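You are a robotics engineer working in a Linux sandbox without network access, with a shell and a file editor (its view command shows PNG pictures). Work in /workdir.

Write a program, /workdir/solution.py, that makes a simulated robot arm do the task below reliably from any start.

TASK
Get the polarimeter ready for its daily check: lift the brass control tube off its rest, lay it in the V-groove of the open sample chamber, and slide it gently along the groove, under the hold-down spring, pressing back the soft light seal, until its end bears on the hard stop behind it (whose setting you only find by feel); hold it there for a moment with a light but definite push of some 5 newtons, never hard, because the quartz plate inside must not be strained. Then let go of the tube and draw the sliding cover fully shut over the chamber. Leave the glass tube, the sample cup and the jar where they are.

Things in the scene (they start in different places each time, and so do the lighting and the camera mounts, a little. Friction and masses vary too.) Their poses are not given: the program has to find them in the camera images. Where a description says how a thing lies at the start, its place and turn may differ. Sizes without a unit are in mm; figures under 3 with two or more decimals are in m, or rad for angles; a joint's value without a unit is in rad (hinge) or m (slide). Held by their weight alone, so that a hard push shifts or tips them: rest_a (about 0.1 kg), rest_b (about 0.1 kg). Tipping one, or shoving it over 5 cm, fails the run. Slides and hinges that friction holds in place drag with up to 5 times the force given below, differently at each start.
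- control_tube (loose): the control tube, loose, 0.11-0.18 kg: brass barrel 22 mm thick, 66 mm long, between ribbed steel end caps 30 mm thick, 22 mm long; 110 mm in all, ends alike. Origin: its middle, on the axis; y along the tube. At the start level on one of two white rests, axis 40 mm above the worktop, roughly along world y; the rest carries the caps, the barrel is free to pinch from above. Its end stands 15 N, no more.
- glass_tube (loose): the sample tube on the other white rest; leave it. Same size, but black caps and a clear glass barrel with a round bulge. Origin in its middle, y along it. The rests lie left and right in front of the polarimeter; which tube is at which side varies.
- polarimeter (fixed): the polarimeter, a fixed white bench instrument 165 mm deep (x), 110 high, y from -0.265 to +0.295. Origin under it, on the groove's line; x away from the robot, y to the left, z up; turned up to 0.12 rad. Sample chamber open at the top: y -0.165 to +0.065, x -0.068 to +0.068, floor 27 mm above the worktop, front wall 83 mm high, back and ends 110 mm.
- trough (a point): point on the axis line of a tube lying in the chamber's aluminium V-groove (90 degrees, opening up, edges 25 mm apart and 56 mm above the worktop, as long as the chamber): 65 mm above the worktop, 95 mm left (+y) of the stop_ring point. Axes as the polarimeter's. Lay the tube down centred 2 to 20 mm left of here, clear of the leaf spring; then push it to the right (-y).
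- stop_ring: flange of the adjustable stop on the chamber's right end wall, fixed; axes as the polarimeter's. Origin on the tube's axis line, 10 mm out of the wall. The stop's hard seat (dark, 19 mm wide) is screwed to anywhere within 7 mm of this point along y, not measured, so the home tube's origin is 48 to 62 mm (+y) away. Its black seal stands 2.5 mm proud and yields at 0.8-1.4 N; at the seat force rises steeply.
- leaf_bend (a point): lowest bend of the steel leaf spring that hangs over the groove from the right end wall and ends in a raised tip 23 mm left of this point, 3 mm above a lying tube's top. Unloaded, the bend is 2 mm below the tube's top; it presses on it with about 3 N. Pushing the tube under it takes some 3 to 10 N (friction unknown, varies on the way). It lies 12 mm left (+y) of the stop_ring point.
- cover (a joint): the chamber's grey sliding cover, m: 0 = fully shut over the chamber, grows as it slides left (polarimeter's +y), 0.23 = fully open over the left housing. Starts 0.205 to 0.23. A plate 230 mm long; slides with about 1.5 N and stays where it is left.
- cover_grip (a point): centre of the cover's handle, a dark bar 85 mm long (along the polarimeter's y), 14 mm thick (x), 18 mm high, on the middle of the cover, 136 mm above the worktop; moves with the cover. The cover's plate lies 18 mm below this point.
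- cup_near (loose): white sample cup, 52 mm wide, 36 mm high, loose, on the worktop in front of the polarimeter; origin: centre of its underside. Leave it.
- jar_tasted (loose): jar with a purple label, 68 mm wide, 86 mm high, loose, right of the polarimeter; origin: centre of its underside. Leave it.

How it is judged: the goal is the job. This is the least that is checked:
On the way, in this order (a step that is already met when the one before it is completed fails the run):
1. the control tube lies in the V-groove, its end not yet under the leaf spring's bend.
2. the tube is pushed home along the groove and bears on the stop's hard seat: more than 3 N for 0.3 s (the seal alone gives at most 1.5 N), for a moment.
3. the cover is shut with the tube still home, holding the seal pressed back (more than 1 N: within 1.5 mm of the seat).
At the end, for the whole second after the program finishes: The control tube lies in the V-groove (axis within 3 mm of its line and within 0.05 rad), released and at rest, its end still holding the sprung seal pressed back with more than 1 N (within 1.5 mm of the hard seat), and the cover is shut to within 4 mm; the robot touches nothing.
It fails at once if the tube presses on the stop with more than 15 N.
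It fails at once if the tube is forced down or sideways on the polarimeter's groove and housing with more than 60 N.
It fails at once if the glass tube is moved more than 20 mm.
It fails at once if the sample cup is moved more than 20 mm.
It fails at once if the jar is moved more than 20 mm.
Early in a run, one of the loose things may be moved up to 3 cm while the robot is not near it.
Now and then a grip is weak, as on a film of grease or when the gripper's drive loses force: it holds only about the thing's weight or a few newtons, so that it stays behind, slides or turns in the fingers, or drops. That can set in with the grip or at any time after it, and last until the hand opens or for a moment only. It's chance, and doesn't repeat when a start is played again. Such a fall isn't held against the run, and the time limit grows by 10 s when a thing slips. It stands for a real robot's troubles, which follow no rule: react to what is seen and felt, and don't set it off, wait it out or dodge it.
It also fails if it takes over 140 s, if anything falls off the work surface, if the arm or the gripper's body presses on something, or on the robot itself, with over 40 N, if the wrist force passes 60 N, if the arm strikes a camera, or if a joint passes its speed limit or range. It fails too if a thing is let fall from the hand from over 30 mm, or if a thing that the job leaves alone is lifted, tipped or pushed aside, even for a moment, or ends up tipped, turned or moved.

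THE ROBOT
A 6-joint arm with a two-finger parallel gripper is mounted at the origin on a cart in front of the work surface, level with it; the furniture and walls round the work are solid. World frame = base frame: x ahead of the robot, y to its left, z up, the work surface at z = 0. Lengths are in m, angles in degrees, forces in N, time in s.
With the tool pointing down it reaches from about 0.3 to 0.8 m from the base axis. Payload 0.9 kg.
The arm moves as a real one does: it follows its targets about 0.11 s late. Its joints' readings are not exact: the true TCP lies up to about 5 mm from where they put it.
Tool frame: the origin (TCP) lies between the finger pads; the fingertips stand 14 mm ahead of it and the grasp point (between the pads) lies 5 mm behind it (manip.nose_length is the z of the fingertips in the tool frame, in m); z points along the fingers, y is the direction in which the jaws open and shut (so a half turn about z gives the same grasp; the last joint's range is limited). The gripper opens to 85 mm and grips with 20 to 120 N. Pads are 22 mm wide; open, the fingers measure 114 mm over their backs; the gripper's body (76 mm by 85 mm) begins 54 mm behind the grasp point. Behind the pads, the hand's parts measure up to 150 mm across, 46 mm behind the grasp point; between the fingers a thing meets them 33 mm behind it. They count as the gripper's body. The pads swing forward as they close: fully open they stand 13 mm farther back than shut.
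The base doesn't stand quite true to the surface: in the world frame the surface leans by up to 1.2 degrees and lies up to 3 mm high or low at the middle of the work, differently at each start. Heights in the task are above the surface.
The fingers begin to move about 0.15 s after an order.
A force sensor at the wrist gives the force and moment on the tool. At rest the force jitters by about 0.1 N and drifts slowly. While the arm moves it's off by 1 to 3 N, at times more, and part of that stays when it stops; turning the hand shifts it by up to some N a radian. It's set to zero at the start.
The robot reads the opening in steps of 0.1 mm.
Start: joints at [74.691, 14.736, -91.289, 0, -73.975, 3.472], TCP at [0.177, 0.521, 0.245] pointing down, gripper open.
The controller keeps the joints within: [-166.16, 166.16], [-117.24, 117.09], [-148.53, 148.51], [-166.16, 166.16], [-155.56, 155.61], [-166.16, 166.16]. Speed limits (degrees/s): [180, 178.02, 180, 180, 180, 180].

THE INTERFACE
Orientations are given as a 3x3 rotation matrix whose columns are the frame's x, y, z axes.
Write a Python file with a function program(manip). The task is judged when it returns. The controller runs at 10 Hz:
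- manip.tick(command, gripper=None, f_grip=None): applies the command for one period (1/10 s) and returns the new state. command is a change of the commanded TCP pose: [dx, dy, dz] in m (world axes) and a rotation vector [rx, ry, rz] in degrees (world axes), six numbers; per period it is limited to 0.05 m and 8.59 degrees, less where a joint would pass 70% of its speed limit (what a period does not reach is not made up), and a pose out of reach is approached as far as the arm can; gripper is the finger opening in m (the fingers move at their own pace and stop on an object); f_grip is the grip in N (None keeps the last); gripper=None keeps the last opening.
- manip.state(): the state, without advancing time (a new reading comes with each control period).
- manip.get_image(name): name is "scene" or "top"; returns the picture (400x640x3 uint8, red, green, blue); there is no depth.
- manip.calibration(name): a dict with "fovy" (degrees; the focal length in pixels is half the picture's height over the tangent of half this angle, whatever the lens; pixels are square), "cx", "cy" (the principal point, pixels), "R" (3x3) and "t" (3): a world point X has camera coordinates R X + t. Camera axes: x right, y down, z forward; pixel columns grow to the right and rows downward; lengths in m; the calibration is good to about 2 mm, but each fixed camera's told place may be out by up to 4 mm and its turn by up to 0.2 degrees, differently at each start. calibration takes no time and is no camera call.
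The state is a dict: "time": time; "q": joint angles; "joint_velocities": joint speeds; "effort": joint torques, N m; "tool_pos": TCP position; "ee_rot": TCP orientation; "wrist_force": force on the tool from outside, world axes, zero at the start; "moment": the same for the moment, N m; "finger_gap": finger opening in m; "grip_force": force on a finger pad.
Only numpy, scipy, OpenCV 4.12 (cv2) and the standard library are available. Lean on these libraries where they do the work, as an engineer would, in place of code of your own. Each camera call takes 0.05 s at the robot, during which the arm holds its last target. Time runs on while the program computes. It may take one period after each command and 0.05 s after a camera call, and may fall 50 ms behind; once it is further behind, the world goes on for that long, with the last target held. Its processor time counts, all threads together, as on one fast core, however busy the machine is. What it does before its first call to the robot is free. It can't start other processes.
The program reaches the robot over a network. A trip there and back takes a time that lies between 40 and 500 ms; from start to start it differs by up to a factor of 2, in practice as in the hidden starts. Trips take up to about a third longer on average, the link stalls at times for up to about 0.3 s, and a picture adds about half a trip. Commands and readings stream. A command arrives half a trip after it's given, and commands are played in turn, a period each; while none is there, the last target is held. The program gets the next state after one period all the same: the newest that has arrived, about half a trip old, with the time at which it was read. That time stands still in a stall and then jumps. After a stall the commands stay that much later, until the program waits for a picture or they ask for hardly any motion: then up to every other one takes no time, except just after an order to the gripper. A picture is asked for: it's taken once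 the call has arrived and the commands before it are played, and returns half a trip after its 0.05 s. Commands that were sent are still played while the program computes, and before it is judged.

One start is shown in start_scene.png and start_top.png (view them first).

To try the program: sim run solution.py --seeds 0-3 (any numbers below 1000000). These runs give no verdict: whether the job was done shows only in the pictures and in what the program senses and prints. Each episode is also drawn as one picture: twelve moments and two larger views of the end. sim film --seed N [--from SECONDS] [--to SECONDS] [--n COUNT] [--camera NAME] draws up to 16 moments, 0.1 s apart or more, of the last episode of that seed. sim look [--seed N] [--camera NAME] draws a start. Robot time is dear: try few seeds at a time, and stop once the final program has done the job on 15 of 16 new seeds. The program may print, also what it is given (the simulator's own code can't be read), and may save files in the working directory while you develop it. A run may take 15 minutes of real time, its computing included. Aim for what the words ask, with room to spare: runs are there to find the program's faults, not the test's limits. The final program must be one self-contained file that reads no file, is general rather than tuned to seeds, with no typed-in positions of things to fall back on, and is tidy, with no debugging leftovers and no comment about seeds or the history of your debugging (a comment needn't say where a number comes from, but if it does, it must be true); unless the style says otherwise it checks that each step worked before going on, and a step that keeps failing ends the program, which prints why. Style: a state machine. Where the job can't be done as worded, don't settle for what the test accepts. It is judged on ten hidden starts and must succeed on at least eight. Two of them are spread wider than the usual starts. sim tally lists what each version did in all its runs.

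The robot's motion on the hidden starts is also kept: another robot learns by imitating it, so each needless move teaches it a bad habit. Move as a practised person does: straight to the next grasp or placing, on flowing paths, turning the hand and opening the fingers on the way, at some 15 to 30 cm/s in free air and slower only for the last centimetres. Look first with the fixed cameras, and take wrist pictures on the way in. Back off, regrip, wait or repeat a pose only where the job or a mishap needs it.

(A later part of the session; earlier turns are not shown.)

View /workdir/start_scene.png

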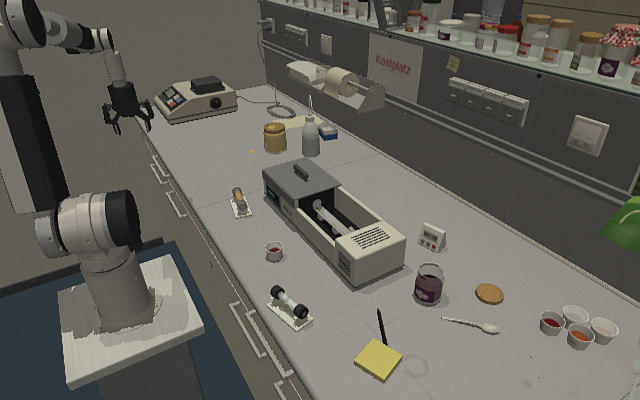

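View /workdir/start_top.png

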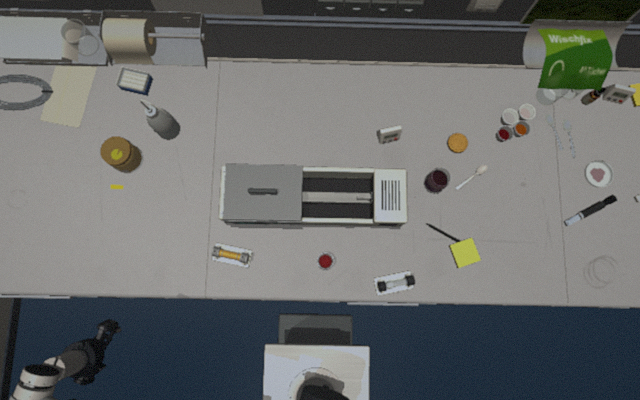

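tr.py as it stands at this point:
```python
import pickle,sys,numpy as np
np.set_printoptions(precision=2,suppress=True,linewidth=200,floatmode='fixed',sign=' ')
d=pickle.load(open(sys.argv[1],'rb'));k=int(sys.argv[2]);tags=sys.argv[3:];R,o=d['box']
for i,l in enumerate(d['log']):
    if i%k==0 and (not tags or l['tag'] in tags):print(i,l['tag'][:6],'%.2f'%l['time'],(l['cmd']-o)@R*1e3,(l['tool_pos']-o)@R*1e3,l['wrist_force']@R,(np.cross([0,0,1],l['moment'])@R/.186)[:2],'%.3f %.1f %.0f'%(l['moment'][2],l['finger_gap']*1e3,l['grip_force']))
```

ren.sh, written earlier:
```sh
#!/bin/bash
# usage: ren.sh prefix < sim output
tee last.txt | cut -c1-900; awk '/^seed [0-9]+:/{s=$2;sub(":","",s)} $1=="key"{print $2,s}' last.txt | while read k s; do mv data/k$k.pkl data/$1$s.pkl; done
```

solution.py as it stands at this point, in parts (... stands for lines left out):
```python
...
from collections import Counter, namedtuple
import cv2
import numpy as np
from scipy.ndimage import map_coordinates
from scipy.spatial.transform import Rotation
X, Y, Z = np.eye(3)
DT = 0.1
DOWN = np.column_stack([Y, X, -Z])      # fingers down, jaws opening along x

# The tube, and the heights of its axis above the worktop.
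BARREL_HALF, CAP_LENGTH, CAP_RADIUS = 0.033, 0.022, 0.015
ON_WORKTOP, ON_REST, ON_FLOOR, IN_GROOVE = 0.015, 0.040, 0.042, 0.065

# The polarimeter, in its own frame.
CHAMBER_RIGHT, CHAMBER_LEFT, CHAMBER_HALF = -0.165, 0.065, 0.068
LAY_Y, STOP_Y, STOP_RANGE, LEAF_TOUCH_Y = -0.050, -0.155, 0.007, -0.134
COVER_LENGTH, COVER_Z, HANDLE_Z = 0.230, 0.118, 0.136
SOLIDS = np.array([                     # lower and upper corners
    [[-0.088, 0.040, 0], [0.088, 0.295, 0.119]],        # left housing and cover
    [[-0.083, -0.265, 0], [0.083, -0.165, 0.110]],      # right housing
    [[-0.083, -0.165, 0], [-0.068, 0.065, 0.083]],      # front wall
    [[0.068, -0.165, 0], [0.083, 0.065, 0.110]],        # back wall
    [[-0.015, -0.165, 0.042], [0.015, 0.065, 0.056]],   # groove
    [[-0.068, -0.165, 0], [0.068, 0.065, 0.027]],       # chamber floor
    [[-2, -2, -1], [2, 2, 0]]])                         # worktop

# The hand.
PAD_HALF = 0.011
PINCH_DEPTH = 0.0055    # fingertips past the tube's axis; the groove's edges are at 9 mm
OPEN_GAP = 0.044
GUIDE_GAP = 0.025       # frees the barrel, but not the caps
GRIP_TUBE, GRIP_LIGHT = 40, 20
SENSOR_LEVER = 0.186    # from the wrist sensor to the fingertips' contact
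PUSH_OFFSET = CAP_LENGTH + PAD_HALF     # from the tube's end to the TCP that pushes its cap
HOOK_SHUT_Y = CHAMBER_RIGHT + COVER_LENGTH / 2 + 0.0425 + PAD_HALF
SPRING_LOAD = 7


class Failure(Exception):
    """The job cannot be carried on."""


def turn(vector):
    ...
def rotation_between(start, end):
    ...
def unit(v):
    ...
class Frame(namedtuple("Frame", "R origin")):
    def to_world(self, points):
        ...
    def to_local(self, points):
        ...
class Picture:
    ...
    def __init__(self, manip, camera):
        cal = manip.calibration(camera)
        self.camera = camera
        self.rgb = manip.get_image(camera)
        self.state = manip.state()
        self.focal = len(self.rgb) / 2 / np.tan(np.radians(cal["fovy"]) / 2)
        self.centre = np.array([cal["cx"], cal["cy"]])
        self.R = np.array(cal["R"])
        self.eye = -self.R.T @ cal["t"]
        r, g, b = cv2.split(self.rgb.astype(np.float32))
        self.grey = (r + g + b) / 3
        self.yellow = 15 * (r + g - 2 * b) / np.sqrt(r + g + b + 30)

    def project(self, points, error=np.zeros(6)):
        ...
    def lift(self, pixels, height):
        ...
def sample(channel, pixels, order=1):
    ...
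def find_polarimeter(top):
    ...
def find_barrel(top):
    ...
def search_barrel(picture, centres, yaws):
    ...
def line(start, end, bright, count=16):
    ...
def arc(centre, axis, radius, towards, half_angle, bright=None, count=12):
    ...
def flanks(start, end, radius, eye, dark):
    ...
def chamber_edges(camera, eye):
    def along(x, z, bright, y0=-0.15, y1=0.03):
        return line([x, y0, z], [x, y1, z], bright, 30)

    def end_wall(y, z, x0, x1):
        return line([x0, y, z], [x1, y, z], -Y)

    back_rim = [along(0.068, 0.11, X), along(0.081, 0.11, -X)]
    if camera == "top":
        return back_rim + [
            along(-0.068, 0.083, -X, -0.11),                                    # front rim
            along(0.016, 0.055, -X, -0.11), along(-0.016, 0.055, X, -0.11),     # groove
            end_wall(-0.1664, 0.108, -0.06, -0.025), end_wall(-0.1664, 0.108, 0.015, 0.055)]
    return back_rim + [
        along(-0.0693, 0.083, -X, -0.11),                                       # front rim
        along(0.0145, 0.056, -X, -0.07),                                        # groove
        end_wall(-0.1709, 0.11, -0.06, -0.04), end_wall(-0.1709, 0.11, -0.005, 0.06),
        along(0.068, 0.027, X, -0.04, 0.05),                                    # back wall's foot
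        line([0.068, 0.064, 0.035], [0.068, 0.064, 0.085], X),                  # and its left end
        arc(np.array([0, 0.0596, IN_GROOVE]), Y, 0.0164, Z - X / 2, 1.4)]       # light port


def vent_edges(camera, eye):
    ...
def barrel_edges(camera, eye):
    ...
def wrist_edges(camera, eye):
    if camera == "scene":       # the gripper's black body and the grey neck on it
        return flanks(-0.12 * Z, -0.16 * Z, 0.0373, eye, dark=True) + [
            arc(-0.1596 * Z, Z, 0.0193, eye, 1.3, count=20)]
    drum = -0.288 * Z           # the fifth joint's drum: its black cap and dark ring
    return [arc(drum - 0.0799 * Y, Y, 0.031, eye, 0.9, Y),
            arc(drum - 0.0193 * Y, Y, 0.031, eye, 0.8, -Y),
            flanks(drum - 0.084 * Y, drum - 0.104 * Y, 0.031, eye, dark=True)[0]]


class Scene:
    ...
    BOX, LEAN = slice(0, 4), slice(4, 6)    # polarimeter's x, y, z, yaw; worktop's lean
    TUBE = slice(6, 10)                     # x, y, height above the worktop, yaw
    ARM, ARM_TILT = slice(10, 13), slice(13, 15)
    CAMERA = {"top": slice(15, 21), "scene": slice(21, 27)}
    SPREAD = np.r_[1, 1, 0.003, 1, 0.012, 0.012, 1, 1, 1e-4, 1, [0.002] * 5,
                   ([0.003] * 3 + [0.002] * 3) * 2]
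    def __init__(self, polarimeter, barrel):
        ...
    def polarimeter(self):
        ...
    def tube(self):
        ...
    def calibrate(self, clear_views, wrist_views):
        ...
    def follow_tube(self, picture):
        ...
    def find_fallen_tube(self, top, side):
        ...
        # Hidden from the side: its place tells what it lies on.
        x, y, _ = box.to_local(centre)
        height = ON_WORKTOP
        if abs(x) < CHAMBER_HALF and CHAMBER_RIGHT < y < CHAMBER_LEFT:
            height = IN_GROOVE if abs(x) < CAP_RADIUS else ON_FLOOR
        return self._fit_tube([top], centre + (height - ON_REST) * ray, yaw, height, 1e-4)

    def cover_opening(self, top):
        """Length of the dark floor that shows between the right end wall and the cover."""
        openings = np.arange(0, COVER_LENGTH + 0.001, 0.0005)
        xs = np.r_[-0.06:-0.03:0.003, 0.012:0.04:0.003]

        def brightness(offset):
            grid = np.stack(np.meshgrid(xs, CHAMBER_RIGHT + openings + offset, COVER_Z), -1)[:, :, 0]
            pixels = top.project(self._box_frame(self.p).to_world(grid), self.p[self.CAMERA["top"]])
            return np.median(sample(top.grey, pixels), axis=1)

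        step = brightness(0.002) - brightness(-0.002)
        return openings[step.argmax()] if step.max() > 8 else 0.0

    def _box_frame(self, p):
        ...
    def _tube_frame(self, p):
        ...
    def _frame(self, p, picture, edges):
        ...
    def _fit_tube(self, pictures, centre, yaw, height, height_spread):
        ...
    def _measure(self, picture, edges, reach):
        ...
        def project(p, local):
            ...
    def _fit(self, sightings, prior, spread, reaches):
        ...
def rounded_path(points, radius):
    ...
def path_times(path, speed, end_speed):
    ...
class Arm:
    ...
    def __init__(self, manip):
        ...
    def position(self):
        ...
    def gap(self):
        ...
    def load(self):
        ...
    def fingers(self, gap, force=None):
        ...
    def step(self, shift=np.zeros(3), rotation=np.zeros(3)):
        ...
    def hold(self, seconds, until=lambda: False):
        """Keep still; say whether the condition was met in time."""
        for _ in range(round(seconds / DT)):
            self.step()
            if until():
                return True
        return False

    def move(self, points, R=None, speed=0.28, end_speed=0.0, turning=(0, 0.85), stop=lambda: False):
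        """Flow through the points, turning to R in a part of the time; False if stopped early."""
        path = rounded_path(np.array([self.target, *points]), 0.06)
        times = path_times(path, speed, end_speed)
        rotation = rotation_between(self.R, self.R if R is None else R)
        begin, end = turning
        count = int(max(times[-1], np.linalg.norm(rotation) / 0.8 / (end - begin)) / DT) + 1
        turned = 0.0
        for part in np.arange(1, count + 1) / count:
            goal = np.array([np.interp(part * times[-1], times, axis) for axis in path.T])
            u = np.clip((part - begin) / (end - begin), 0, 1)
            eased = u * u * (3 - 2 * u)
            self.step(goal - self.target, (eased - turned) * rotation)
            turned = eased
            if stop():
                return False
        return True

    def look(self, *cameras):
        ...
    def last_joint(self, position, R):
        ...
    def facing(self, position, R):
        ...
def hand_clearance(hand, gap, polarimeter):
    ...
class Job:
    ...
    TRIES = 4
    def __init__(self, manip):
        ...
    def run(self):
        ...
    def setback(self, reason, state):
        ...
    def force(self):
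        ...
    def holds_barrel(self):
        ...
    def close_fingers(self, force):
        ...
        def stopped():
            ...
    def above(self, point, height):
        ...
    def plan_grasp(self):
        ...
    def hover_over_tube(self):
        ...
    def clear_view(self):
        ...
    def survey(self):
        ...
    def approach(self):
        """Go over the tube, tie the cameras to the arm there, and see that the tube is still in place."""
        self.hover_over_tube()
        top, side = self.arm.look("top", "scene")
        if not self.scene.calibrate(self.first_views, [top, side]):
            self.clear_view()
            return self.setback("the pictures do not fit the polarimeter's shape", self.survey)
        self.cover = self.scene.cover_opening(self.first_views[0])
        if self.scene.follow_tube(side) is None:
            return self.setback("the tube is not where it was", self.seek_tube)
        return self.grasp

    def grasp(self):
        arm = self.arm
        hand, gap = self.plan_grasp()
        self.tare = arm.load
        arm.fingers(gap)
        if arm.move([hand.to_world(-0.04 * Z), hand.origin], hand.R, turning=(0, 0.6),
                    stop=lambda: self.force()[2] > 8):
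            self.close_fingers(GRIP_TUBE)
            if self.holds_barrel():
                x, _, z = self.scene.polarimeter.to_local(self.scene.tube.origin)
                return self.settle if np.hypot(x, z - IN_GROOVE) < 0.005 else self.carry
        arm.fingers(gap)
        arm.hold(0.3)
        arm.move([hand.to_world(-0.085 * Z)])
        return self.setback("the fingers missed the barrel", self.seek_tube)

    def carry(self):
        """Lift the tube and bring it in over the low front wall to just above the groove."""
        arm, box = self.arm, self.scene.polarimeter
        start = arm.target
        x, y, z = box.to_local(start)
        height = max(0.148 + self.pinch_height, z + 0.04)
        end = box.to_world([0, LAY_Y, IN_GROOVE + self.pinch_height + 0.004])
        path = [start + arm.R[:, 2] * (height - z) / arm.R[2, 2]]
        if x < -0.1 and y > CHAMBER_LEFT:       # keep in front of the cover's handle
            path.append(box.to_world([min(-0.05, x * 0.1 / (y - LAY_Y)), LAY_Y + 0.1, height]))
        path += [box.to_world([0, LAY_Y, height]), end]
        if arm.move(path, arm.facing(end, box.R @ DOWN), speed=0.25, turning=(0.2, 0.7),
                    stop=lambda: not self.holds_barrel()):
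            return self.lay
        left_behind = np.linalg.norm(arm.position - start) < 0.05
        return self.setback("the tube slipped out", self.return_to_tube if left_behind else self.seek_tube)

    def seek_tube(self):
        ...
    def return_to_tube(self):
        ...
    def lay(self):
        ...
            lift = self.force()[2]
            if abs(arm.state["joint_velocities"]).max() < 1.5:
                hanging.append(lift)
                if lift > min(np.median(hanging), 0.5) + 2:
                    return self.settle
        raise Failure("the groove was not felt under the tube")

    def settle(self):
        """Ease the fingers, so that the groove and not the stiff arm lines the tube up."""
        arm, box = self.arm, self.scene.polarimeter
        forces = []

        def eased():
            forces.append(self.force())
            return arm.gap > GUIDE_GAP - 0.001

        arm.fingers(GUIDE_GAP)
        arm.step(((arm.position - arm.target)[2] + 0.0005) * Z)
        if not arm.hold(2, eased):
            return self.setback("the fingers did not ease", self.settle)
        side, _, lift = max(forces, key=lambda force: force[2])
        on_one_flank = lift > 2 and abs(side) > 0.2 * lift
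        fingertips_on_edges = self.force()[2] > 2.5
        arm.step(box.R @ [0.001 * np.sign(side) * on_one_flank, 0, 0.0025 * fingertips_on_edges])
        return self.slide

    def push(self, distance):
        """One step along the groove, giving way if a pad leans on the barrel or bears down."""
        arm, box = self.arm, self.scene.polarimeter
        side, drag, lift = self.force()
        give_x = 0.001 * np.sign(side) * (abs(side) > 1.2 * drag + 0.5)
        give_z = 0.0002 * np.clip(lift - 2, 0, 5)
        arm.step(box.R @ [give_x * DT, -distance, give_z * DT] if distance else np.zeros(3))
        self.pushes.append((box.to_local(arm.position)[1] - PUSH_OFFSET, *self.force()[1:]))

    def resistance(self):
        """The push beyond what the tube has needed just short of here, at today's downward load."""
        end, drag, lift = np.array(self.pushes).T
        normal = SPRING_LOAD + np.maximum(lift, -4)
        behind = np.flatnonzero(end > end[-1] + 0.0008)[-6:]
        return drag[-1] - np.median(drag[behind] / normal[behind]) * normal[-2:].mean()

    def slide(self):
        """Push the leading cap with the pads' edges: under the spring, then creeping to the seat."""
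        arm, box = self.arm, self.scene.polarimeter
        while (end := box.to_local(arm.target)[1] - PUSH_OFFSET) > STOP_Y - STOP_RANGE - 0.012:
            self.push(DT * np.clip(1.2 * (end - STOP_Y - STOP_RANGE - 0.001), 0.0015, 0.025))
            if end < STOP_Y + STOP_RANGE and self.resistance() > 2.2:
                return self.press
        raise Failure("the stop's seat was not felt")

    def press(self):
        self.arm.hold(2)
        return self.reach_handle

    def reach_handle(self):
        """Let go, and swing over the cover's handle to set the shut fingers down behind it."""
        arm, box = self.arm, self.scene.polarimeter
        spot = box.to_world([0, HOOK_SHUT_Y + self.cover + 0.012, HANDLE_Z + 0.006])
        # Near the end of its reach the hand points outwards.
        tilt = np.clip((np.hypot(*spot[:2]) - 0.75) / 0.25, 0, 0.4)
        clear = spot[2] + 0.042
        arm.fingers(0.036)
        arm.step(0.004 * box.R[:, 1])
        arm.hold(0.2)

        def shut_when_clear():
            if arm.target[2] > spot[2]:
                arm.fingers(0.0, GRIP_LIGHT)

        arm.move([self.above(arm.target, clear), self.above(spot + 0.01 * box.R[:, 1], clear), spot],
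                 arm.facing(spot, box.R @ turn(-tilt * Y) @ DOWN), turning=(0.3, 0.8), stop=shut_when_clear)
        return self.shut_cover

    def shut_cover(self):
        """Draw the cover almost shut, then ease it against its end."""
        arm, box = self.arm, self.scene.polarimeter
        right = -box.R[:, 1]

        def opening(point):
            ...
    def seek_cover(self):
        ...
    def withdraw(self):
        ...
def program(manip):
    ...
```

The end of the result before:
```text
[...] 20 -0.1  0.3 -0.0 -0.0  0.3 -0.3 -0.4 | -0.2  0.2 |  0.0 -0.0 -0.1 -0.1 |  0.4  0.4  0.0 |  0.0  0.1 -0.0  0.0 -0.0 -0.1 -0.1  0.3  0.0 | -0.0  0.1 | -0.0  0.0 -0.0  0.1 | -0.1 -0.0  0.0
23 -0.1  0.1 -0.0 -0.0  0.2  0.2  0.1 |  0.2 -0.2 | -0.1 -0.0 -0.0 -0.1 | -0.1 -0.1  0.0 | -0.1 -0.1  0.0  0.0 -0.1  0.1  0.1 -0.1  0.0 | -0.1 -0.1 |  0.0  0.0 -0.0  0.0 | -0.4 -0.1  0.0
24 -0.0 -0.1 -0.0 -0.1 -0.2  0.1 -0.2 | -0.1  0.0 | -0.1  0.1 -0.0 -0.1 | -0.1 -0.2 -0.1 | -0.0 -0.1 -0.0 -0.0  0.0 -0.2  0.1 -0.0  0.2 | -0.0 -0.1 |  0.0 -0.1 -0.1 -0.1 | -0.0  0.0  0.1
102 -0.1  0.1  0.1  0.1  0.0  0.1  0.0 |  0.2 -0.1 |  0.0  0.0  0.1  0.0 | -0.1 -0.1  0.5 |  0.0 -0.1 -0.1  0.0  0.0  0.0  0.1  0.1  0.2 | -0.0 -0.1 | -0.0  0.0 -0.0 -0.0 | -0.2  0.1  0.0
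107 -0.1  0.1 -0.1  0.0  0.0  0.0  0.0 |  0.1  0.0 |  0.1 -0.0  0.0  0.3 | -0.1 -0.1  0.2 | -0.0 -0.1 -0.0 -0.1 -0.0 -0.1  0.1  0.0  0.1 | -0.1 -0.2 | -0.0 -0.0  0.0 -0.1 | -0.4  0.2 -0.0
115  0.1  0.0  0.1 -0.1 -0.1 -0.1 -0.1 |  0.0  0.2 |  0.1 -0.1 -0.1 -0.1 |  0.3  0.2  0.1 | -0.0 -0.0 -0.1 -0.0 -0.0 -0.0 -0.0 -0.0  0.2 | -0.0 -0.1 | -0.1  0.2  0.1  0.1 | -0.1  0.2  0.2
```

```bash
cd /workdir; python3 - <<'E'
s=open('solution.py').read()
def rep(a,b):
    global s
    assert a in s,a
    s=s.replace(a,b)
rep('np.array([cal["cx"], cal["cy"]])','np.array([cal["cx"], cal["cy"]]) - 0.5    # as an array index')
for a,b in(("0.1664","0.166"),("0.1709","0.1705"),("0.1883","0.188"),("0.2445","0.244"),("0.1596 * Z, Z, 0.0193","0.1597 * Z, Z, 0.0196"),("0.0799 * Y, Y, 0.031","0.0782 * Y, Y, 0.03"),("0.0193 * Y, Y, 0.031","0.0176 * Y, Y, 0.0315"),("0.104 * Y, 0.031","0.104 * Y, 0.03"),("along(0.068, 0.11, X)","along(0.0683, 0.11, X)")):rep(a,b)
rep("PINCH_DEPTH = 0.0055 ","PINCH_DEPTH = 0.005  ")
rep("LAY_Y, STOP_Y, STOP_RANGE, LEAF_TOUCH_Y = -0.050, -0.155, 0.007, -0.134","LAY_Y, STOP_Y, STOP_RANGE = -0.049, -0.155, 0.007")
rep("COVER_LENGTH, COVER_Z, HANDLE_Z = 0.230, 0.118, 0.136","COVER_LENGTH, COVER_Z, HANDLE_HALF, HANDLE_Z = 0.230, 0.118, 0.0425, 0.136")
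rep("""HOOK_SHUT_Y = CHAMBER_RIGHT + COVER_LENGTH / 2 + 0.0425 + PAD_HALF
SPRING_LOAD = 7
""","""HOOK_SHUT_Y = CHAMBER_RIGHT + COVER_LENGTH / 2 + HANDLE_HALF + PAD_HALF     # TCP at the shut cover

# Pushing the tube home.
SIGHT_ERROR = 0.006     # allowed between where a thing was seen and where it is felt
CREEP_SPEED = 0.0015    # the force then grows by some 2 N before a halt takes effect
ARM_STIFFNESS = 4300    # N/m
SPRING_LOAD = 7         # the drag grows as this (leaf, twice, and weight) plus the hand's downward load
SEAT_TOUCH, SEAT_LEAST, SEAT_PUSH = 2.0, 3.2, 4.0       # on top of the drag and the seal's 1.2 N
""")
rep('''    def cover_opening(self, top):
        """Length of the dark floor that shows between the right end wall and the cover."""
        openings = np.arange(0, COVER_LENGTH''','''    def cover_opening(self, top, least=0.0):
        """Length of the dark floor that shows between the right end wall and the cover."""
        openings = np.arange(least, COVER_LENGTH''')
rep("""        return openings[step.argmax()] if step.max() > 8 else 0.0""","""        return openings[step.argmax()]""")
rep("cover_opening(self.first_views[0])","cover_opening(self.first_views[0], least=0.2)")
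rep("self.tare = arm.load\n","self.tare = arm.load * Z\n")
rep("self.pinch_height + 0.004]","self.pinch_height + 0.005]")
a=s.index('    def settle(self):');b=s.index('    def reach_handle')
s=s[:a]+'''    def settle(self):
        """Ease the fingers, so that the groove and not the stiff arm lines the tube up."""
        arm, box = self.arm, self.scene.polarimeter
        forces = []

        def eased():
            forces.append(self.force())
            return arm.gap > GUIDE_GAP - 0.0003

        arm.fingers(GUIDE_GAP)
        arm.step(((arm.position - arm.target)[2] + 0.0005) * Z)
        if not arm.hold(2, eased):
            return self.setback("the fingers did not ease", self.settle)
        for _ in range(self.TRIES):
            side, _, lift = self.force()
            if lift > 2.5:              # the fingertips stand on the groove's edges
                arm.step(0.0025 * Z)
            elif abs(side) > 0.6:       # the tube, up on one flank, leans on a pad
                arm.step(box.R @ [0.002 * np.sign(side), 0, -0.0015])
            else:
                break
            arm.hold(0.8)
            forces.clear()
        side, _, lift = max(forces, key=lambda force: force[2], default=np.zeros(3))
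        if lift > 2 and abs(side) > 0.3 * lift:     # it came down a little off the middle
            arm.step(box.R @ [0.0008 * np.sign(side), 0, -0.0003])
        self.pushes.clear()
        return self.slide

    def slide(self):
        """Push the leading cap with the pads' edges: under the spring, then creeping to the seat."""
        arm, box = self.arm, self.scene.polarimeter
        nearest_seat, farthest_seat = STOP_Y + STOP_RANGE, STOP_Y - STOP_RANGE
        while True:
            to_go = box.to_local(arm.target)[1] - PUSH_OFFSET - nearest_seat - 0.001
            end, drag, _ = self.push(DT * np.clip(1.2 * to_go, CREEP_SPEED, 0.025))
            if end > nearest_seat + SIGHT_ERROR:
                if drag > 15:
                    return self.setback("the tube is caught on the spring", self.free_tube)
            elif self.resistance() > SEAT_TOUCH:
                return self.press
            elif drag > 30 or end < farthest_seat - SIGHT_ERROR - 0.002:
                arm.step(0.004 * box.R[:, 1])
                return self.setback("the stop's seat was not felt", self.seek_tube)

    def free_tube(self):
        """Take the push off, so that a tube that rides high can sink into the groove."""
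        self.arm.move([self.arm.position + self.scene.polarimeter.R @ [0, 0.004, -0.001]])
        self.arm.hold(0.8)
        return self.settle

    def press(self):
        """Hold the push. Only the seat keeps resisting; a patch of friction gives way."""
        for _ in range(self.TRIES):
            halted_at, until = self.pushes[-1][0], self.arm.state["time"] + 1.0
            while self.arm.state["time"] < until:
                self.push(0)
            if halted_at - self.pushes[-1][0] > 0.0005 or self.resistance() < 1:
                break
            if self.resistance() > SEAT_LEAST:
                return self.reach_handle
            self.push((SEAT_PUSH - self.resistance()) / ARM_STIFFNESS)
        return self.slide

'''+s[b:]
rep('''    # States
''','''    def push(self, distance):
        """One step along the groove, giving way if a pad leans on the barrel or bears down.

        Records and returns the place of the tube's end, the drag and the upward force.
        """
        arm, box = self.arm, self.scene.polarimeter
        side, drag, lift = self.force()
        give_x = 0.001 * np.sign(side) * (abs(side) > 1.2 * abs(drag) + 0.5)
        give_z = 0.0002 * np.clip(lift - 2, 0, 5)
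        arm.step(box.R @ [give_x * DT, -distance, give_z * DT] if distance else np.zeros(3))
        self.pushes.append((box.to_local(arm.position)[1] - PUSH_OFFSET, *self.force()[1:]))
        return self.pushes[-1]

    def resistance(self):
        """The push beyond the drag that was felt just short of here."""
        end, drag, lift = np.array(self.pushes).T
        before = np.flatnonzero(end > end[-1] + 0.0007)[-6:]
        if len(before) == 0:
            return 0.0
        normal = SPRING_LOAD + np.maximum(lift, -4)
        old_drag = np.median(drag[before])
        change = old_drag * (normal[-3:].mean() / np.median(normal[before]) - 1)
        return drag[-1] - old_drag - np.clip(change, -3, 3)

    # States
''')
rep('''        arm.move([self.above(arm.target, clear), self.above(spot + 0.01 * box.R[:, 1], clear), spot],
                 arm.facing(spot, box.R @ turn(-tilt * Y) @ DOWN), turning=(0.3, 0.8), stop=shut_when_clear)''',
'''        arm.move([self.above(arm.target, clear), self.above(spot + 0.01 * box.R[:, 1], clear), spot],
                 arm.facing(spot, box.R @ turn(-tilt * Y) @ DOWN), turning=(0.3, 0.8),
                 watch=shut_when_clear)''')
s=s.replace("stop=lambda","watch=lambda").replace("if stop():","if watch():")
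rep('''"""Flow through the points, turning to R in a part of the time; False if stopped early."""''','''"""Flow through the points, turning to R in the given part of the time.

        watch is called after each step and can end the move, which then returns False.
        """''')
open('solution.py','w').write(s)
E
cat > sm.py <<'E'
import pickle,sys,numpy as np
np.set_printoptions(precision=1,suppress=True,linewidth=200,floatmode='fixed',sign=' ')
for f in sys.argv[1:]:
    d=pickle.load(open(f'data/{f}.pkl','rb'));R,o=d['box'];L=d['log'];tag=np.array([l['tag'] for l in L])
    P=np.array([(l['tool_pos']-o)@R*1e3 for l in L]);F=np.array([l['wrist_force']@R for l in L]);M=np.array([np.cross([0,0,1],l['moment'])@R/.186 for l in L]);t=np.array([l['time'] for l in L])
    ix=lambda *n:np.flatnonzero(np.isin(tag,n))
    try:
        g=ix('grasp');g=np.arange(g[-1]-4,g[-1]+4);s=ix('settle');s=s[s>g[0]];k=s[F[s,2].argmax()];p=ix('press');e=p[-1];sl=ix('slide');sl=sl[sl>g[0]];dy=P[sl,1]-P[e,1]
        fr=sl[(dy>3)&(dy<4.5)];se=sl[(dy>.6)&(dy<1.8)];w=ix('withdraw');c=ix('shut_cover');b=np.median(M[fr,1]);tp=np.r_[sl[-5:],p,e+np.arange(1,9)]
        print(f,'tilt %2.0f graspF'%np.degrees(np.arccos(-L[g[0]]['ee_rot'][2,2])),abs(F[g]).max(0),'| lay z %.1f F'%P[k,2],F[k],'n',len(s),'| end %.1f drag %.1f (max %.1f) seal %.1f seat %.1f (raw %.1f) %.1fs'%(P[e,1]-33,b,M[sl[dy>2.8],1].max(),np.median(M[se,1])-b,M[e,1]-b,F[e,1]-np.median(F[fr,1]),np.ptp(t[tp][M[tp,1]-b>3.5])),'xz',P[e,[0,2]],'F',F[e,[0,2]],'np',len(p),'| cover %.1f F %.0f'%(P[w[2],1]-3.5,np.linalg.norm(F[np.r_[c,w]],axis=1).max()))
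    except Exception as x:print(f,'incomplete',repr(x))
E
cat solution.py wrap.txt > dev.py; sim run dev.py --seeds 15,20,11,32 | ./ren.sh r; python3 sm.py r15 r20 r11 r32
```

```text
seed 15: ran (28.74 s, 0.07 s of it while the program computed)
  peaks (forces smoothed over 0.04 s; joint_speed as a share of its limit): {'wrist_N': 17.68, 'joint_speed': 0.38}
  printed:
    The control tube is seated and the cover is shut.
    key 97388 survey@0.0 approach@1.0 grasp@4.8 carry@6.5 lay@8.7 settle@9.7 slide@11.3 press@17.9 reach_handle@18.9 shut_cover@21.6 withdraw@25.1 cover 0.22150000000000003
seed 20: ran (37.87 s, 0.07 s of it while the program computed)
  peaks (forces smoothed over 0.04 s; joint_speed as a share of its limit): {'wrist_N': 19.28, 'joint_speed': 0.4}
  printed:
    The control tube is seated and the cover is shut.
    key 69163 survey@0.0 approach@1.5 grasp@5.3 carry@7.2 lay@10.3 settle@11.4 slide@13.1 press@26.6 reach_handle@27.6 shut_cover@30.3 withdraw@33.5 cover 0.22000000000000003
seed 11: ran (34.98 s, 0.07 s of it while the program computed)
  peaks (forces smoothed over 0.04 s; joint_speed as a share of its limit): {'wrist_N': 17.41, 'joint_speed': 0.18}
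  printed:
    The control tube is seated and the cover is shut.
    key 6556 survey@0.0 approach@1.3 grasp@4.6 carry@6.3 lay@9.6 settle@10.6 slide@12.3 press@23.6 reach_handle@24.6 shut_cover@27.4 withdraw@30.9 cover 0.21100000000000002
seed 32: ran (33.41 s, 0.07 s of it while the program computed)
  peaks (forces smoothed over 0.04 s; joint_speed as a share of its limit): {'wrist_N': 19.21, 'joint_speed': 0.23}
  printed:
    The control tube is seated and the cover is shut.
    key 39829 survey@0.0 approach@0.8 grasp@3.6 carry@5.2 lay@7.5 settle@8.3 slide@10.8 press@22.5 reach_handle@23.5 shut_cover@26.2 withdraw@29.8 cover 0.22150000000000003
seed 11 drawn, picture: /workdir/pics/film_21_11.png
seed 15 drawn, picture: /workdir/pics/film_21_15.png
seed 20 drawn, picture: /workdir/pics/film_21_20.png
seed 32 drawn, picture: /workdir/pics/film_21_32.png
4 run
r15 tilt 20 graspF [ 0.6  0.3  0.5] | lay z 79.5 F [-5.6  0.1 13.9] n 16 | end -148.5 drag 3.1 (max 3.7) seal 1.3 seat 6.3 (raw 6.2) 1.6s xz [-2.0 79.3] F [-0.9  0.8] np 11 | cover 0.0 F 18
r20 tilt  1 graspF [ 4.8  3.0  9.9] | lay z 78.6 F [-5.3  0.8 10.7] n 17 | end -158.4 drag 3.4 (max 4.2) seal 1.2 seat 6.3 (raw 6.3) 1.6s xz [-1.9 78.4] F [-1.7  1.7] np 10 | cover 1.5 F 18
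r11 tilt  0 graspF [  2.9   0.7  10.4] | lay z 78.7 F [-4.9  0.1 10.5] n 17 | end -155.3 drag 2.9 (max 3.6) seal 1.3 seat 6.1 (raw 6.1) 1.7s xz [-1.9 78.6] F [-1.3  0.6] np 11 | cover -0.3 F 18
r32 tilt 12 graspF [ 1.9  1.3  3.4] | lay z 79.2 F [-4.8 -0.4 13.5] n 25 | end -156.1 drag 2.6 (max 3.4) seal 1.3 seat 6.0 (raw 6.0) 1.4s xz [-3.8 77.6] F [-1.1  1.2] np 10 | cover -1.2 F 19
```

```bash
cd /workdir; for s in 11 20 32; do echo == $s; python3 tr.py data/r$s.pkl 1 grasp | tail -n 3;  python3 tr.py data/r$s.pkl 1 carry | head -n 2; python3 tr.py data/r$s.pkl 1 lay | tail -n 4; python3 tr.py data/r$s.pkl 3 settle slide | head -n 20; done
```

View /workdir/pics/film_21_11.png

```text
== 11
32 grasp 6.08 [-238.99  404.99   49.00] [-238.81  405.34   49.84] [-0.21  0.05  0.15] [-0.04  0.04] -0.001 44.0 0
33 grasp 6.20 [-238.99  404.99   49.00] [-238.73  405.36   49.78] [-0.09 -0.02  0.23] [-0.00  0.01] -0.001 30.7 0
34 grasp 6.30 [-238.99  404.99   49.00] [-238.64  405.38   49.89] [-2.92 -0.16 10.39] [-3.05  0.13] 0.041 20.0 39
35 carry 6.42 [-238.99  404.99   52.33] [-238.64  405.38   49.90] [-2.80 -0.55 10.26] [-2.72 -0.49] 0.035 20.0 39
36 carry 6.51 [-238.99  404.99   62.22] [-238.65  405.38   49.90] [-2.88 -0.57 10.30] [-2.74 -0.51] 0.041 20.0 39
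74 lay 10.31 [  0.00 -49.00  77.25] [  0.29 -48.98  79.76] [ 0.35 -0.13 -1.31] [-0.12  0.05] -0.004 19.9 39
75 lay 10.41 [  0.00 -49.00  77.00] [  0.31 -48.96  79.42] [ 0.20 -0.02 -1.27] [-0.08  0.01] 0.004 19.9 39
76 lay 10.49 [  0.00 -49.00  76.75] [  0.29 -48.95  79.27] [ 0.11  0.11 -1.00] [-0.17  0.08] 0.007 19.9 39
77 lay 10.59 [  0.00 -49.00  76.50] [  0.20 -48.95  79.07] [-0.92 -0.02  1.13] [-1.12  0.16] 0.007 19.9 39
78 settle 10.72 [  0.01 -49.02  79.57] [  0.14 -48.95  78.94] [-2.00  0.06  3.60] [-2.17  0.17] 0.009 19.9 40
81 settle 10.97 [  0.01 -49.02  79.57] [  0.05 -48.96  78.74] [-3.84  0.10  8.25] [-4.02  0.25] 0.008 19.9 40
84 settle 11.27 [  0.01 -49.02  79.57] [  0.02 -48.96  78.65] [-4.93  0.13 10.48] [-4.97  0.29] 0.011 19.9 40
87 settle 11.53 [ -1.99 -49.02  78.07] [ -0.01 -48.96  78.52] [-0.61 -0.13 -0.11] [-0.87  0.02] -0.002 25.0 0
90 settle 11.78 [ -1.99 -49.02  78.07] [ -0.15 -48.96  78.52] [-0.22 -0.12 -0.08] [-0.64 -0.05] -0.001 25.0 0
93 settle 12.22 [ -1.99 -49.02  78.07] [ -2.11 -48.94  78.59] [ 0.10 -0.06  0.26] [-0.01  0.05] -0.001 25.0 0
96 slide 12.46 [ -1.99 -54.02  78.07] [ -2.00 -48.93  78.60] [ 0.18 -0.03  0.19] [-0.06  0.08] -0.003 25.0 0
99 slide 12.82 [ -1.99 -61.52  78.07] [ -1.95 -48.69  78.63] [ 0.31  0.00  0.23] [-0.02  0.11] -0.001 25.0 0
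102 slide 13.09 [ -1.99 -69.02  78.07] [ -2.01 -51.98  78.61] [-0.05 -0.16  0.36] [-0.04  0.05] -0.002 25.0 0
105 slide 13.38 [ -1.99 -76.52  78.07] [ -2.27 -61.33  78.56] [ 0.01 -0.16 -0.24] [-0.08  0.04] -0.002 25.0 0
108 slide 13.72 [ -1.99 -84.02  78.07] [ -2.53 -67.73  78.53] [-0.05 -0.07  0.15] [-0.04  0.02] -0.007 25.0 0
111 slide 14.02 [ -1.99 -91.52  78.07] [ -1.72 -75.37  79.44] [-0.20  1.22  0.36] [-0.38  0.70] -0.014 25.0 0
114 slide 14.28 [ -1.99 -98.52  78.07] [ -1.35 -82.07  79.76] [-0.34  1.23  0.37] [-0.29  0.93] -0.011 25.0 0
117 slide 14.58 [  -1.99 -103.45   78.07] [ -1.81 -89.60  78.76] [ 0.09  0.52  0.46] [-0.11  0.82] -0.010 25.0 0
120 slide 14.92 [  -1.99 -106.81   78.07] [ -1.91 -97.60  78.63] [ 0.21  0.96  0.44] [-0.13  0.78] -0.010 25.0 0
123 slide 15.11 [  -1.99 -109.10   78.07] [  -1.93 -101.10   78.63] [ 0.06  0.85  0.33] [-0.15  0.84] -0.008 25.0 0
126 slide 15.50 [  -1.99 -110.66   78.07] [  -1.95 -105.85   78.61] [-0.31  2.24  0.25] [-0.28  2.35] -0.020 25.0 1
129 slide 15.75 [  -1.99 -111.73   78.07] [  -1.96 -107.70   78.61] [-0.16  2.42  0.43] [-0.33  2.69] -0.020 25.0 1
132 slide 16.07 [  -1.99 -112.45   78.07] [  -1.96 -109.60   78.60] [-0.36  2.78  0.41] [-0.46  2.62] -0.020 25.0 1
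135 slide 16.39 [  -1.99 -112.95   78.07] [  -1.96 -111.37   78.60] [-0.07  3.07  0.36] [-0.50  2.92] -0.030 25.0 1
== 20
35 grasp 7.01 [-256.13  344.45   48.99] [-255.95  344.78   49.68] [-0.71 -0.34  0.19] [-0.06  0.02] -0.015 42.6 0
36 grasp 7.07 [-256.13  344.45   48.99] [-255.96  344.80   49.68] [-0.72 -0.42 -0.02] [-0.07  0.04] -0.005 34.5 0
37 grasp 7.17 [-256.13  344.45   48.99] [-255.94  344.82   49.78] [-4.79 -3.04  8.47] [-4.65 -2.83] 0.016 20.2 42
38 carry 7.32 [-256.13  344.45   52.37] [-255.93  344.83   49.76] [-3.71 -1.92  9.77] [-2.96 -1.41] -0.033 20.2 39
39 carry 7.42 [-256.13  344.45   62.37] [-255.93  344.83   49.76] [-3.65 -1.86  9.88] [-3.00 -1.40] -0.035 20.2 39
76 lay 10.98 [  0.00 -49.00  77.00] [  0.45 -48.33  81.51] [-0.35 -0.10 -1.80] [-0.07  0.07] 0.001 20.1 39
77 lay 11.05 [  0.00 -49.00  76.75] [  0.40 -48.50  80.22] [-0.43 -0.11 -1.78] [-0.07  0.00] -0.007 20.1 39
78 lay 11.15 [  0.00 -49.00  76.50] [  0.34 -48.66  79.56] [-0.52 -0.23 -1.35] [-0.07  0.04] -0.012 20.1 39
79 lay 11.38 [  0.00 -49.00  76.25] [  0.24 -48.75  78.89] [-1.30 -0.06  1.10] [-1.02  0.21] -0.004 20.1 39
81 settle 11.45 [  0.03 -49.04  79.39] [  0.22 -48.76  78.86] [-1.63  0.06  1.94] [-1.26  0.28] -0.005 20.1 39
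84 settle 11.91 [  0.03 -49.04  79.39] [  0.18 -48.78  78.62] [-4.76  0.65  9.70] [-4.16  0.75] -0.002 20.2 40
87 settle 12.22 [  0.03 -49.04  79.39] [  0.15 -48.77  78.44] [-1.14  0.02 -0.25] [-0.89  0.18] -0.009 25.0 0
90 settle 12.52 [ -1.97 -49.04  77.89] [ -0.03 -48.75  78.44] [-1.12 -0.09 -0.53] [-0.72  0.06] -0.004 25.0 0
93 settle 12.82 [ -1.97 -49.04  77.89] [ -0.42 -48.69  78.44] [-1.13 -0.13 -0.35] [-0.67 -0.01] 0.001 25.0 0
96 settle 13.11 [ -1.97 -49.04  77.89] [ -1.99 -48.74  78.73] [-0.61  0.08  0.02] [-0.13  0.04] -0.004 25.0 0
99 slide 13.39 [ -1.97 -56.54  77.89] [ -1.90 -48.81  78.56] [-0.48 -0.02 -0.02] [-0.10  0.10] 0.003 25.0 0
102 slide 13.72 [ -1.97 -64.04  77.89] [ -1.90 -48.70  78.41] [-0.53  0.14  0.13] [-0.05  0.11] -0.002 25.0 0
105 slide 13.97 [ -1.97 -71.54  77.89] [ -2.77 -52.85  78.37] [-0.51 -0.20 -0.02] [-0.08  0.07] 0.002 25.0 0
108 slide 14.26 [ -1.97 -79.04  77.89] [ -1.34 -60.63  80.23] [-0.70  0.36 -0.01] [-0.05  0.07] 0.003 25.0 0
111 slide 14.62 [ -1.97 -86.54  77.89] [ -1.83 -69.47  78.53] [-0.32  0.76  0.09] [-0.15  0.90] -0.005 25.0 0
114 slide 14.91 [ -1.97 -94.04  77.89] [ -1.88 -76.59  78.45] [-1.05  0.90 -0.04] [-0.31  0.94] -0.008 25.0 0
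117 slide 15.05 [  -1.97 -100.39   77.89] [ -1.90 -80.19  78.43] [-0.49  0.99  0.47] [-0.37  0.96] -0.013 25.0 0
120 slide 15.50 [  -1.97 -104.73   77.89] [ -1.91 -91.54  78.43] [-0.83  1.33  0.50] [-0.53  0.89] -0.019 25.0 0
123 slide 15.82 [  -1.97 -107.68   77.89] [ -1.91 -98.84  78.43] [-0.55  1.34 -0.03] [-0.56  0.92] -0.012 25.0 0
126 slide 16.09 [  -1.97 -109.69   77.89] [  -1.91 -102.69   78.38] [-1.05  2.92  0.34] [-0.88  2.53] -0.026 25.0 1
129 slide 16.43 [  -1.97 -111.07   77.89] [  -1.91 -106.45   78.38] [-1.19  3.09  0.59] [-1.12  3.35] -0.039 25.0 2
132 slide 16.72 [  -1.97 -112.00   77.89] [  -1.91 -108.79   78.38] [-1.45  3.70  0.62] [-1.28  3.53] -0.030 25.0 2
135 slide 16.99 [  -1.97 -112.64   77.89] [  -1.91 -110.19   78.38] [-1.41  3.31  0.70] [-1.47  3.48] -0.042 25.0 2
138 slide 17.24 [  -1.97 -113.10   77.89] [  -1.90 -111.12   78.39] [-1.60  3.43  0.58] [-1.59  3.45] -0.036 25.0 2
== 32
30 grasp 5.03 [-150.01  155.98   48.80] [-150.42  156.03   49.15] [ 0.10 -0.25  0.03] [-0.71 -0.19] 0.002 44.0 0
31 grasp 5.11 [-150.01  155.98   48.80] [-150.15  156.25   49.27] [-0.05 -0.06  0.25] [-0.72 -0.17] -0.006 35.7 0
32 grasp 5.22 [-150.01  155.98   48.80] [-149.89  156.47   49.45] [-1.82 -0.97  3.43] [-1.51 -0.40] -0.001 20.2 40
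33 carry 5.33 [-150.68  155.83   52.02] [-149.88  156.47   49.46] [-1.90 -1.25  2.99] [-2.06 -0.93] -0.009 20.2 40
34 carry 5.37 [-152.65  155.36   61.57] [-149.88  156.47   49.46] [-1.84 -1.30  2.89] [-2.06 -0.94] -0.010 20.2 40
60 lay 8.03 [ -0.00 -49.00  77.75] [  0.65 -48.44  81.44] [ 0.19  0.03 -1.63] [-0.15  0.03] -0.002 20.2 39
61 lay 8.09 [ -0.00 -49.00  77.50] [  0.53 -48.46  80.19] [-0.15  0.01 -1.40] [-0.19  0.09] 0.013 20.2 39
62 lay 8.22 [ -0.00 -49.00  77.25] [  0.41 -48.48  79.61] [-0.73 -0.47  0.39] [-0.80  0.05] 0.035 20.2 39
63 lay 8.31 [ -0.00 -49.00  77.00] [  0.40 -48.47  79.47] [-1.50 -0.55  3.23] [-1.45  0.09] 0.023 20.2 40
66 settle 8.62 [  0.03 -48.99  79.97] [  0.39 -48.48  79.24] [-4.16 -0.42 11.75] [-3.93  0.26] 0.019 20.2 41
69 settle 8.92 [  0.03 -48.99  79.97] [  0.34 -48.48  79.11] [-3.22  0.12  0.91] [-2.72  0.09] -0.006 24.6 1
72 settle 9.22 [ -1.97 -48.99  78.47] [ -0.22 -48.57  79.08] [-0.85  0.00 -0.35] [-0.71  0.05] 0.004 25.0 0
75 settle 9.52 [ -1.97 -48.99  78.47] [ -0.25 -48.78  79.89] [-0.38 -0.07 -0.24] [-0.48  0.05] -0.000 25.0 0
78 settle 9.82 [ -1.97 -48.99  78.47] [ -2.01 -49.19  79.18] [-0.61 -0.16  0.30] [-0.64 -0.02] -0.006 25.0 0
81 settle 10.10 [ -3.97 -48.99  76.97] [ -1.99 -49.19  79.04] [-1.05 -0.03  0.76] [-1.08 -0.03] -0.003 25.0 0
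84 settle 10.41 [ -3.97 -48.99  76.97] [ -3.14 -49.46  77.81] [ 0.02  0.16 -0.14] [-0.13  0.02] -0.005 25.0 0
87 settle 10.65 [ -3.97 -48.99  76.97] [ -3.77 -49.07  77.54] [ 0.29 -0.33 -0.10] [-0.09  0.05] -0.001 25.0 0
90 slide 11.03 [ -3.97 -53.99  76.97] [ -3.83 -48.70  77.54] [ 0.21 -0.10  0.05] [-0.08  0.01] -0.008 25.0 0
93 slide 11.33 [ -3.97 -61.49  76.97] [ -3.91 -48.75  77.50] [ 0.04 -0.12 -0.08] [-0.07  0.14] -0.002 25.0 0
96 slide 11.61 [ -3.97 -68.99  76.97] [ -4.10 -56.00  77.53] [ 0.14 -0.19  0.01] [-0.01  0.01] -0.003 25.0 0
99 slide 11.91 [ -3.97 -76.49  76.97] [ -3.88 -64.39  77.53] [-0.59 -0.23 -0.12] [-0.01 -0.01] 0.001 25.0 0
102 slide 12.23 [ -3.97 -83.99  76.97] [ -3.89 -72.34  77.53] [-0.07  0.52  0.05] [-0.15  0.79] -0.010 25.0 0
105 slide 12.49 [ -3.97 -91.49  76.97] [ -3.93 -78.86  77.51] [-0.04  0.70  0.42] [-0.29  0.84] -0.002 25.0 0
108 slide 12.82 [ -3.97 -98.51  76.97] [ -3.96 -87.07  77.50] [-0.11  1.01 -0.15] [-0.49  0.85] -0.018 25.0 0
111 slide 13.12 [  -3.97 -103.44   76.97] [ -3.92 -94.78  77.50] [-0.37  0.59  0.20] [-0.52  0.80] -0.017 25.0 0
114 slide 13.43 [  -3.97 -106.80   76.97] [  -3.89 -101.00   77.52] [-0.02  0.39  0.05] [-0.51  0.79] -0.021 25.0 0
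117 slide 13.71 [  -3.97 -109.10   76.97] [  -3.90 -104.48   77.51] [-0.57  1.93  0.45] [-0.56  2.03] -0.014 25.0 1
120 slide 13.94 [  -3.97 -110.66   76.97] [  -3.91 -106.83   77.51] [-0.35  2.52  0.08] [-0.57  2.37] -0.019 25.0 1
123 slide 14.32 [  -3.97 -111.72   76.97] [  -3.93 -109.45   77.51] [-0.39  3.40  0.04] [-0.61  3.36] -0.016 25.0 2
```

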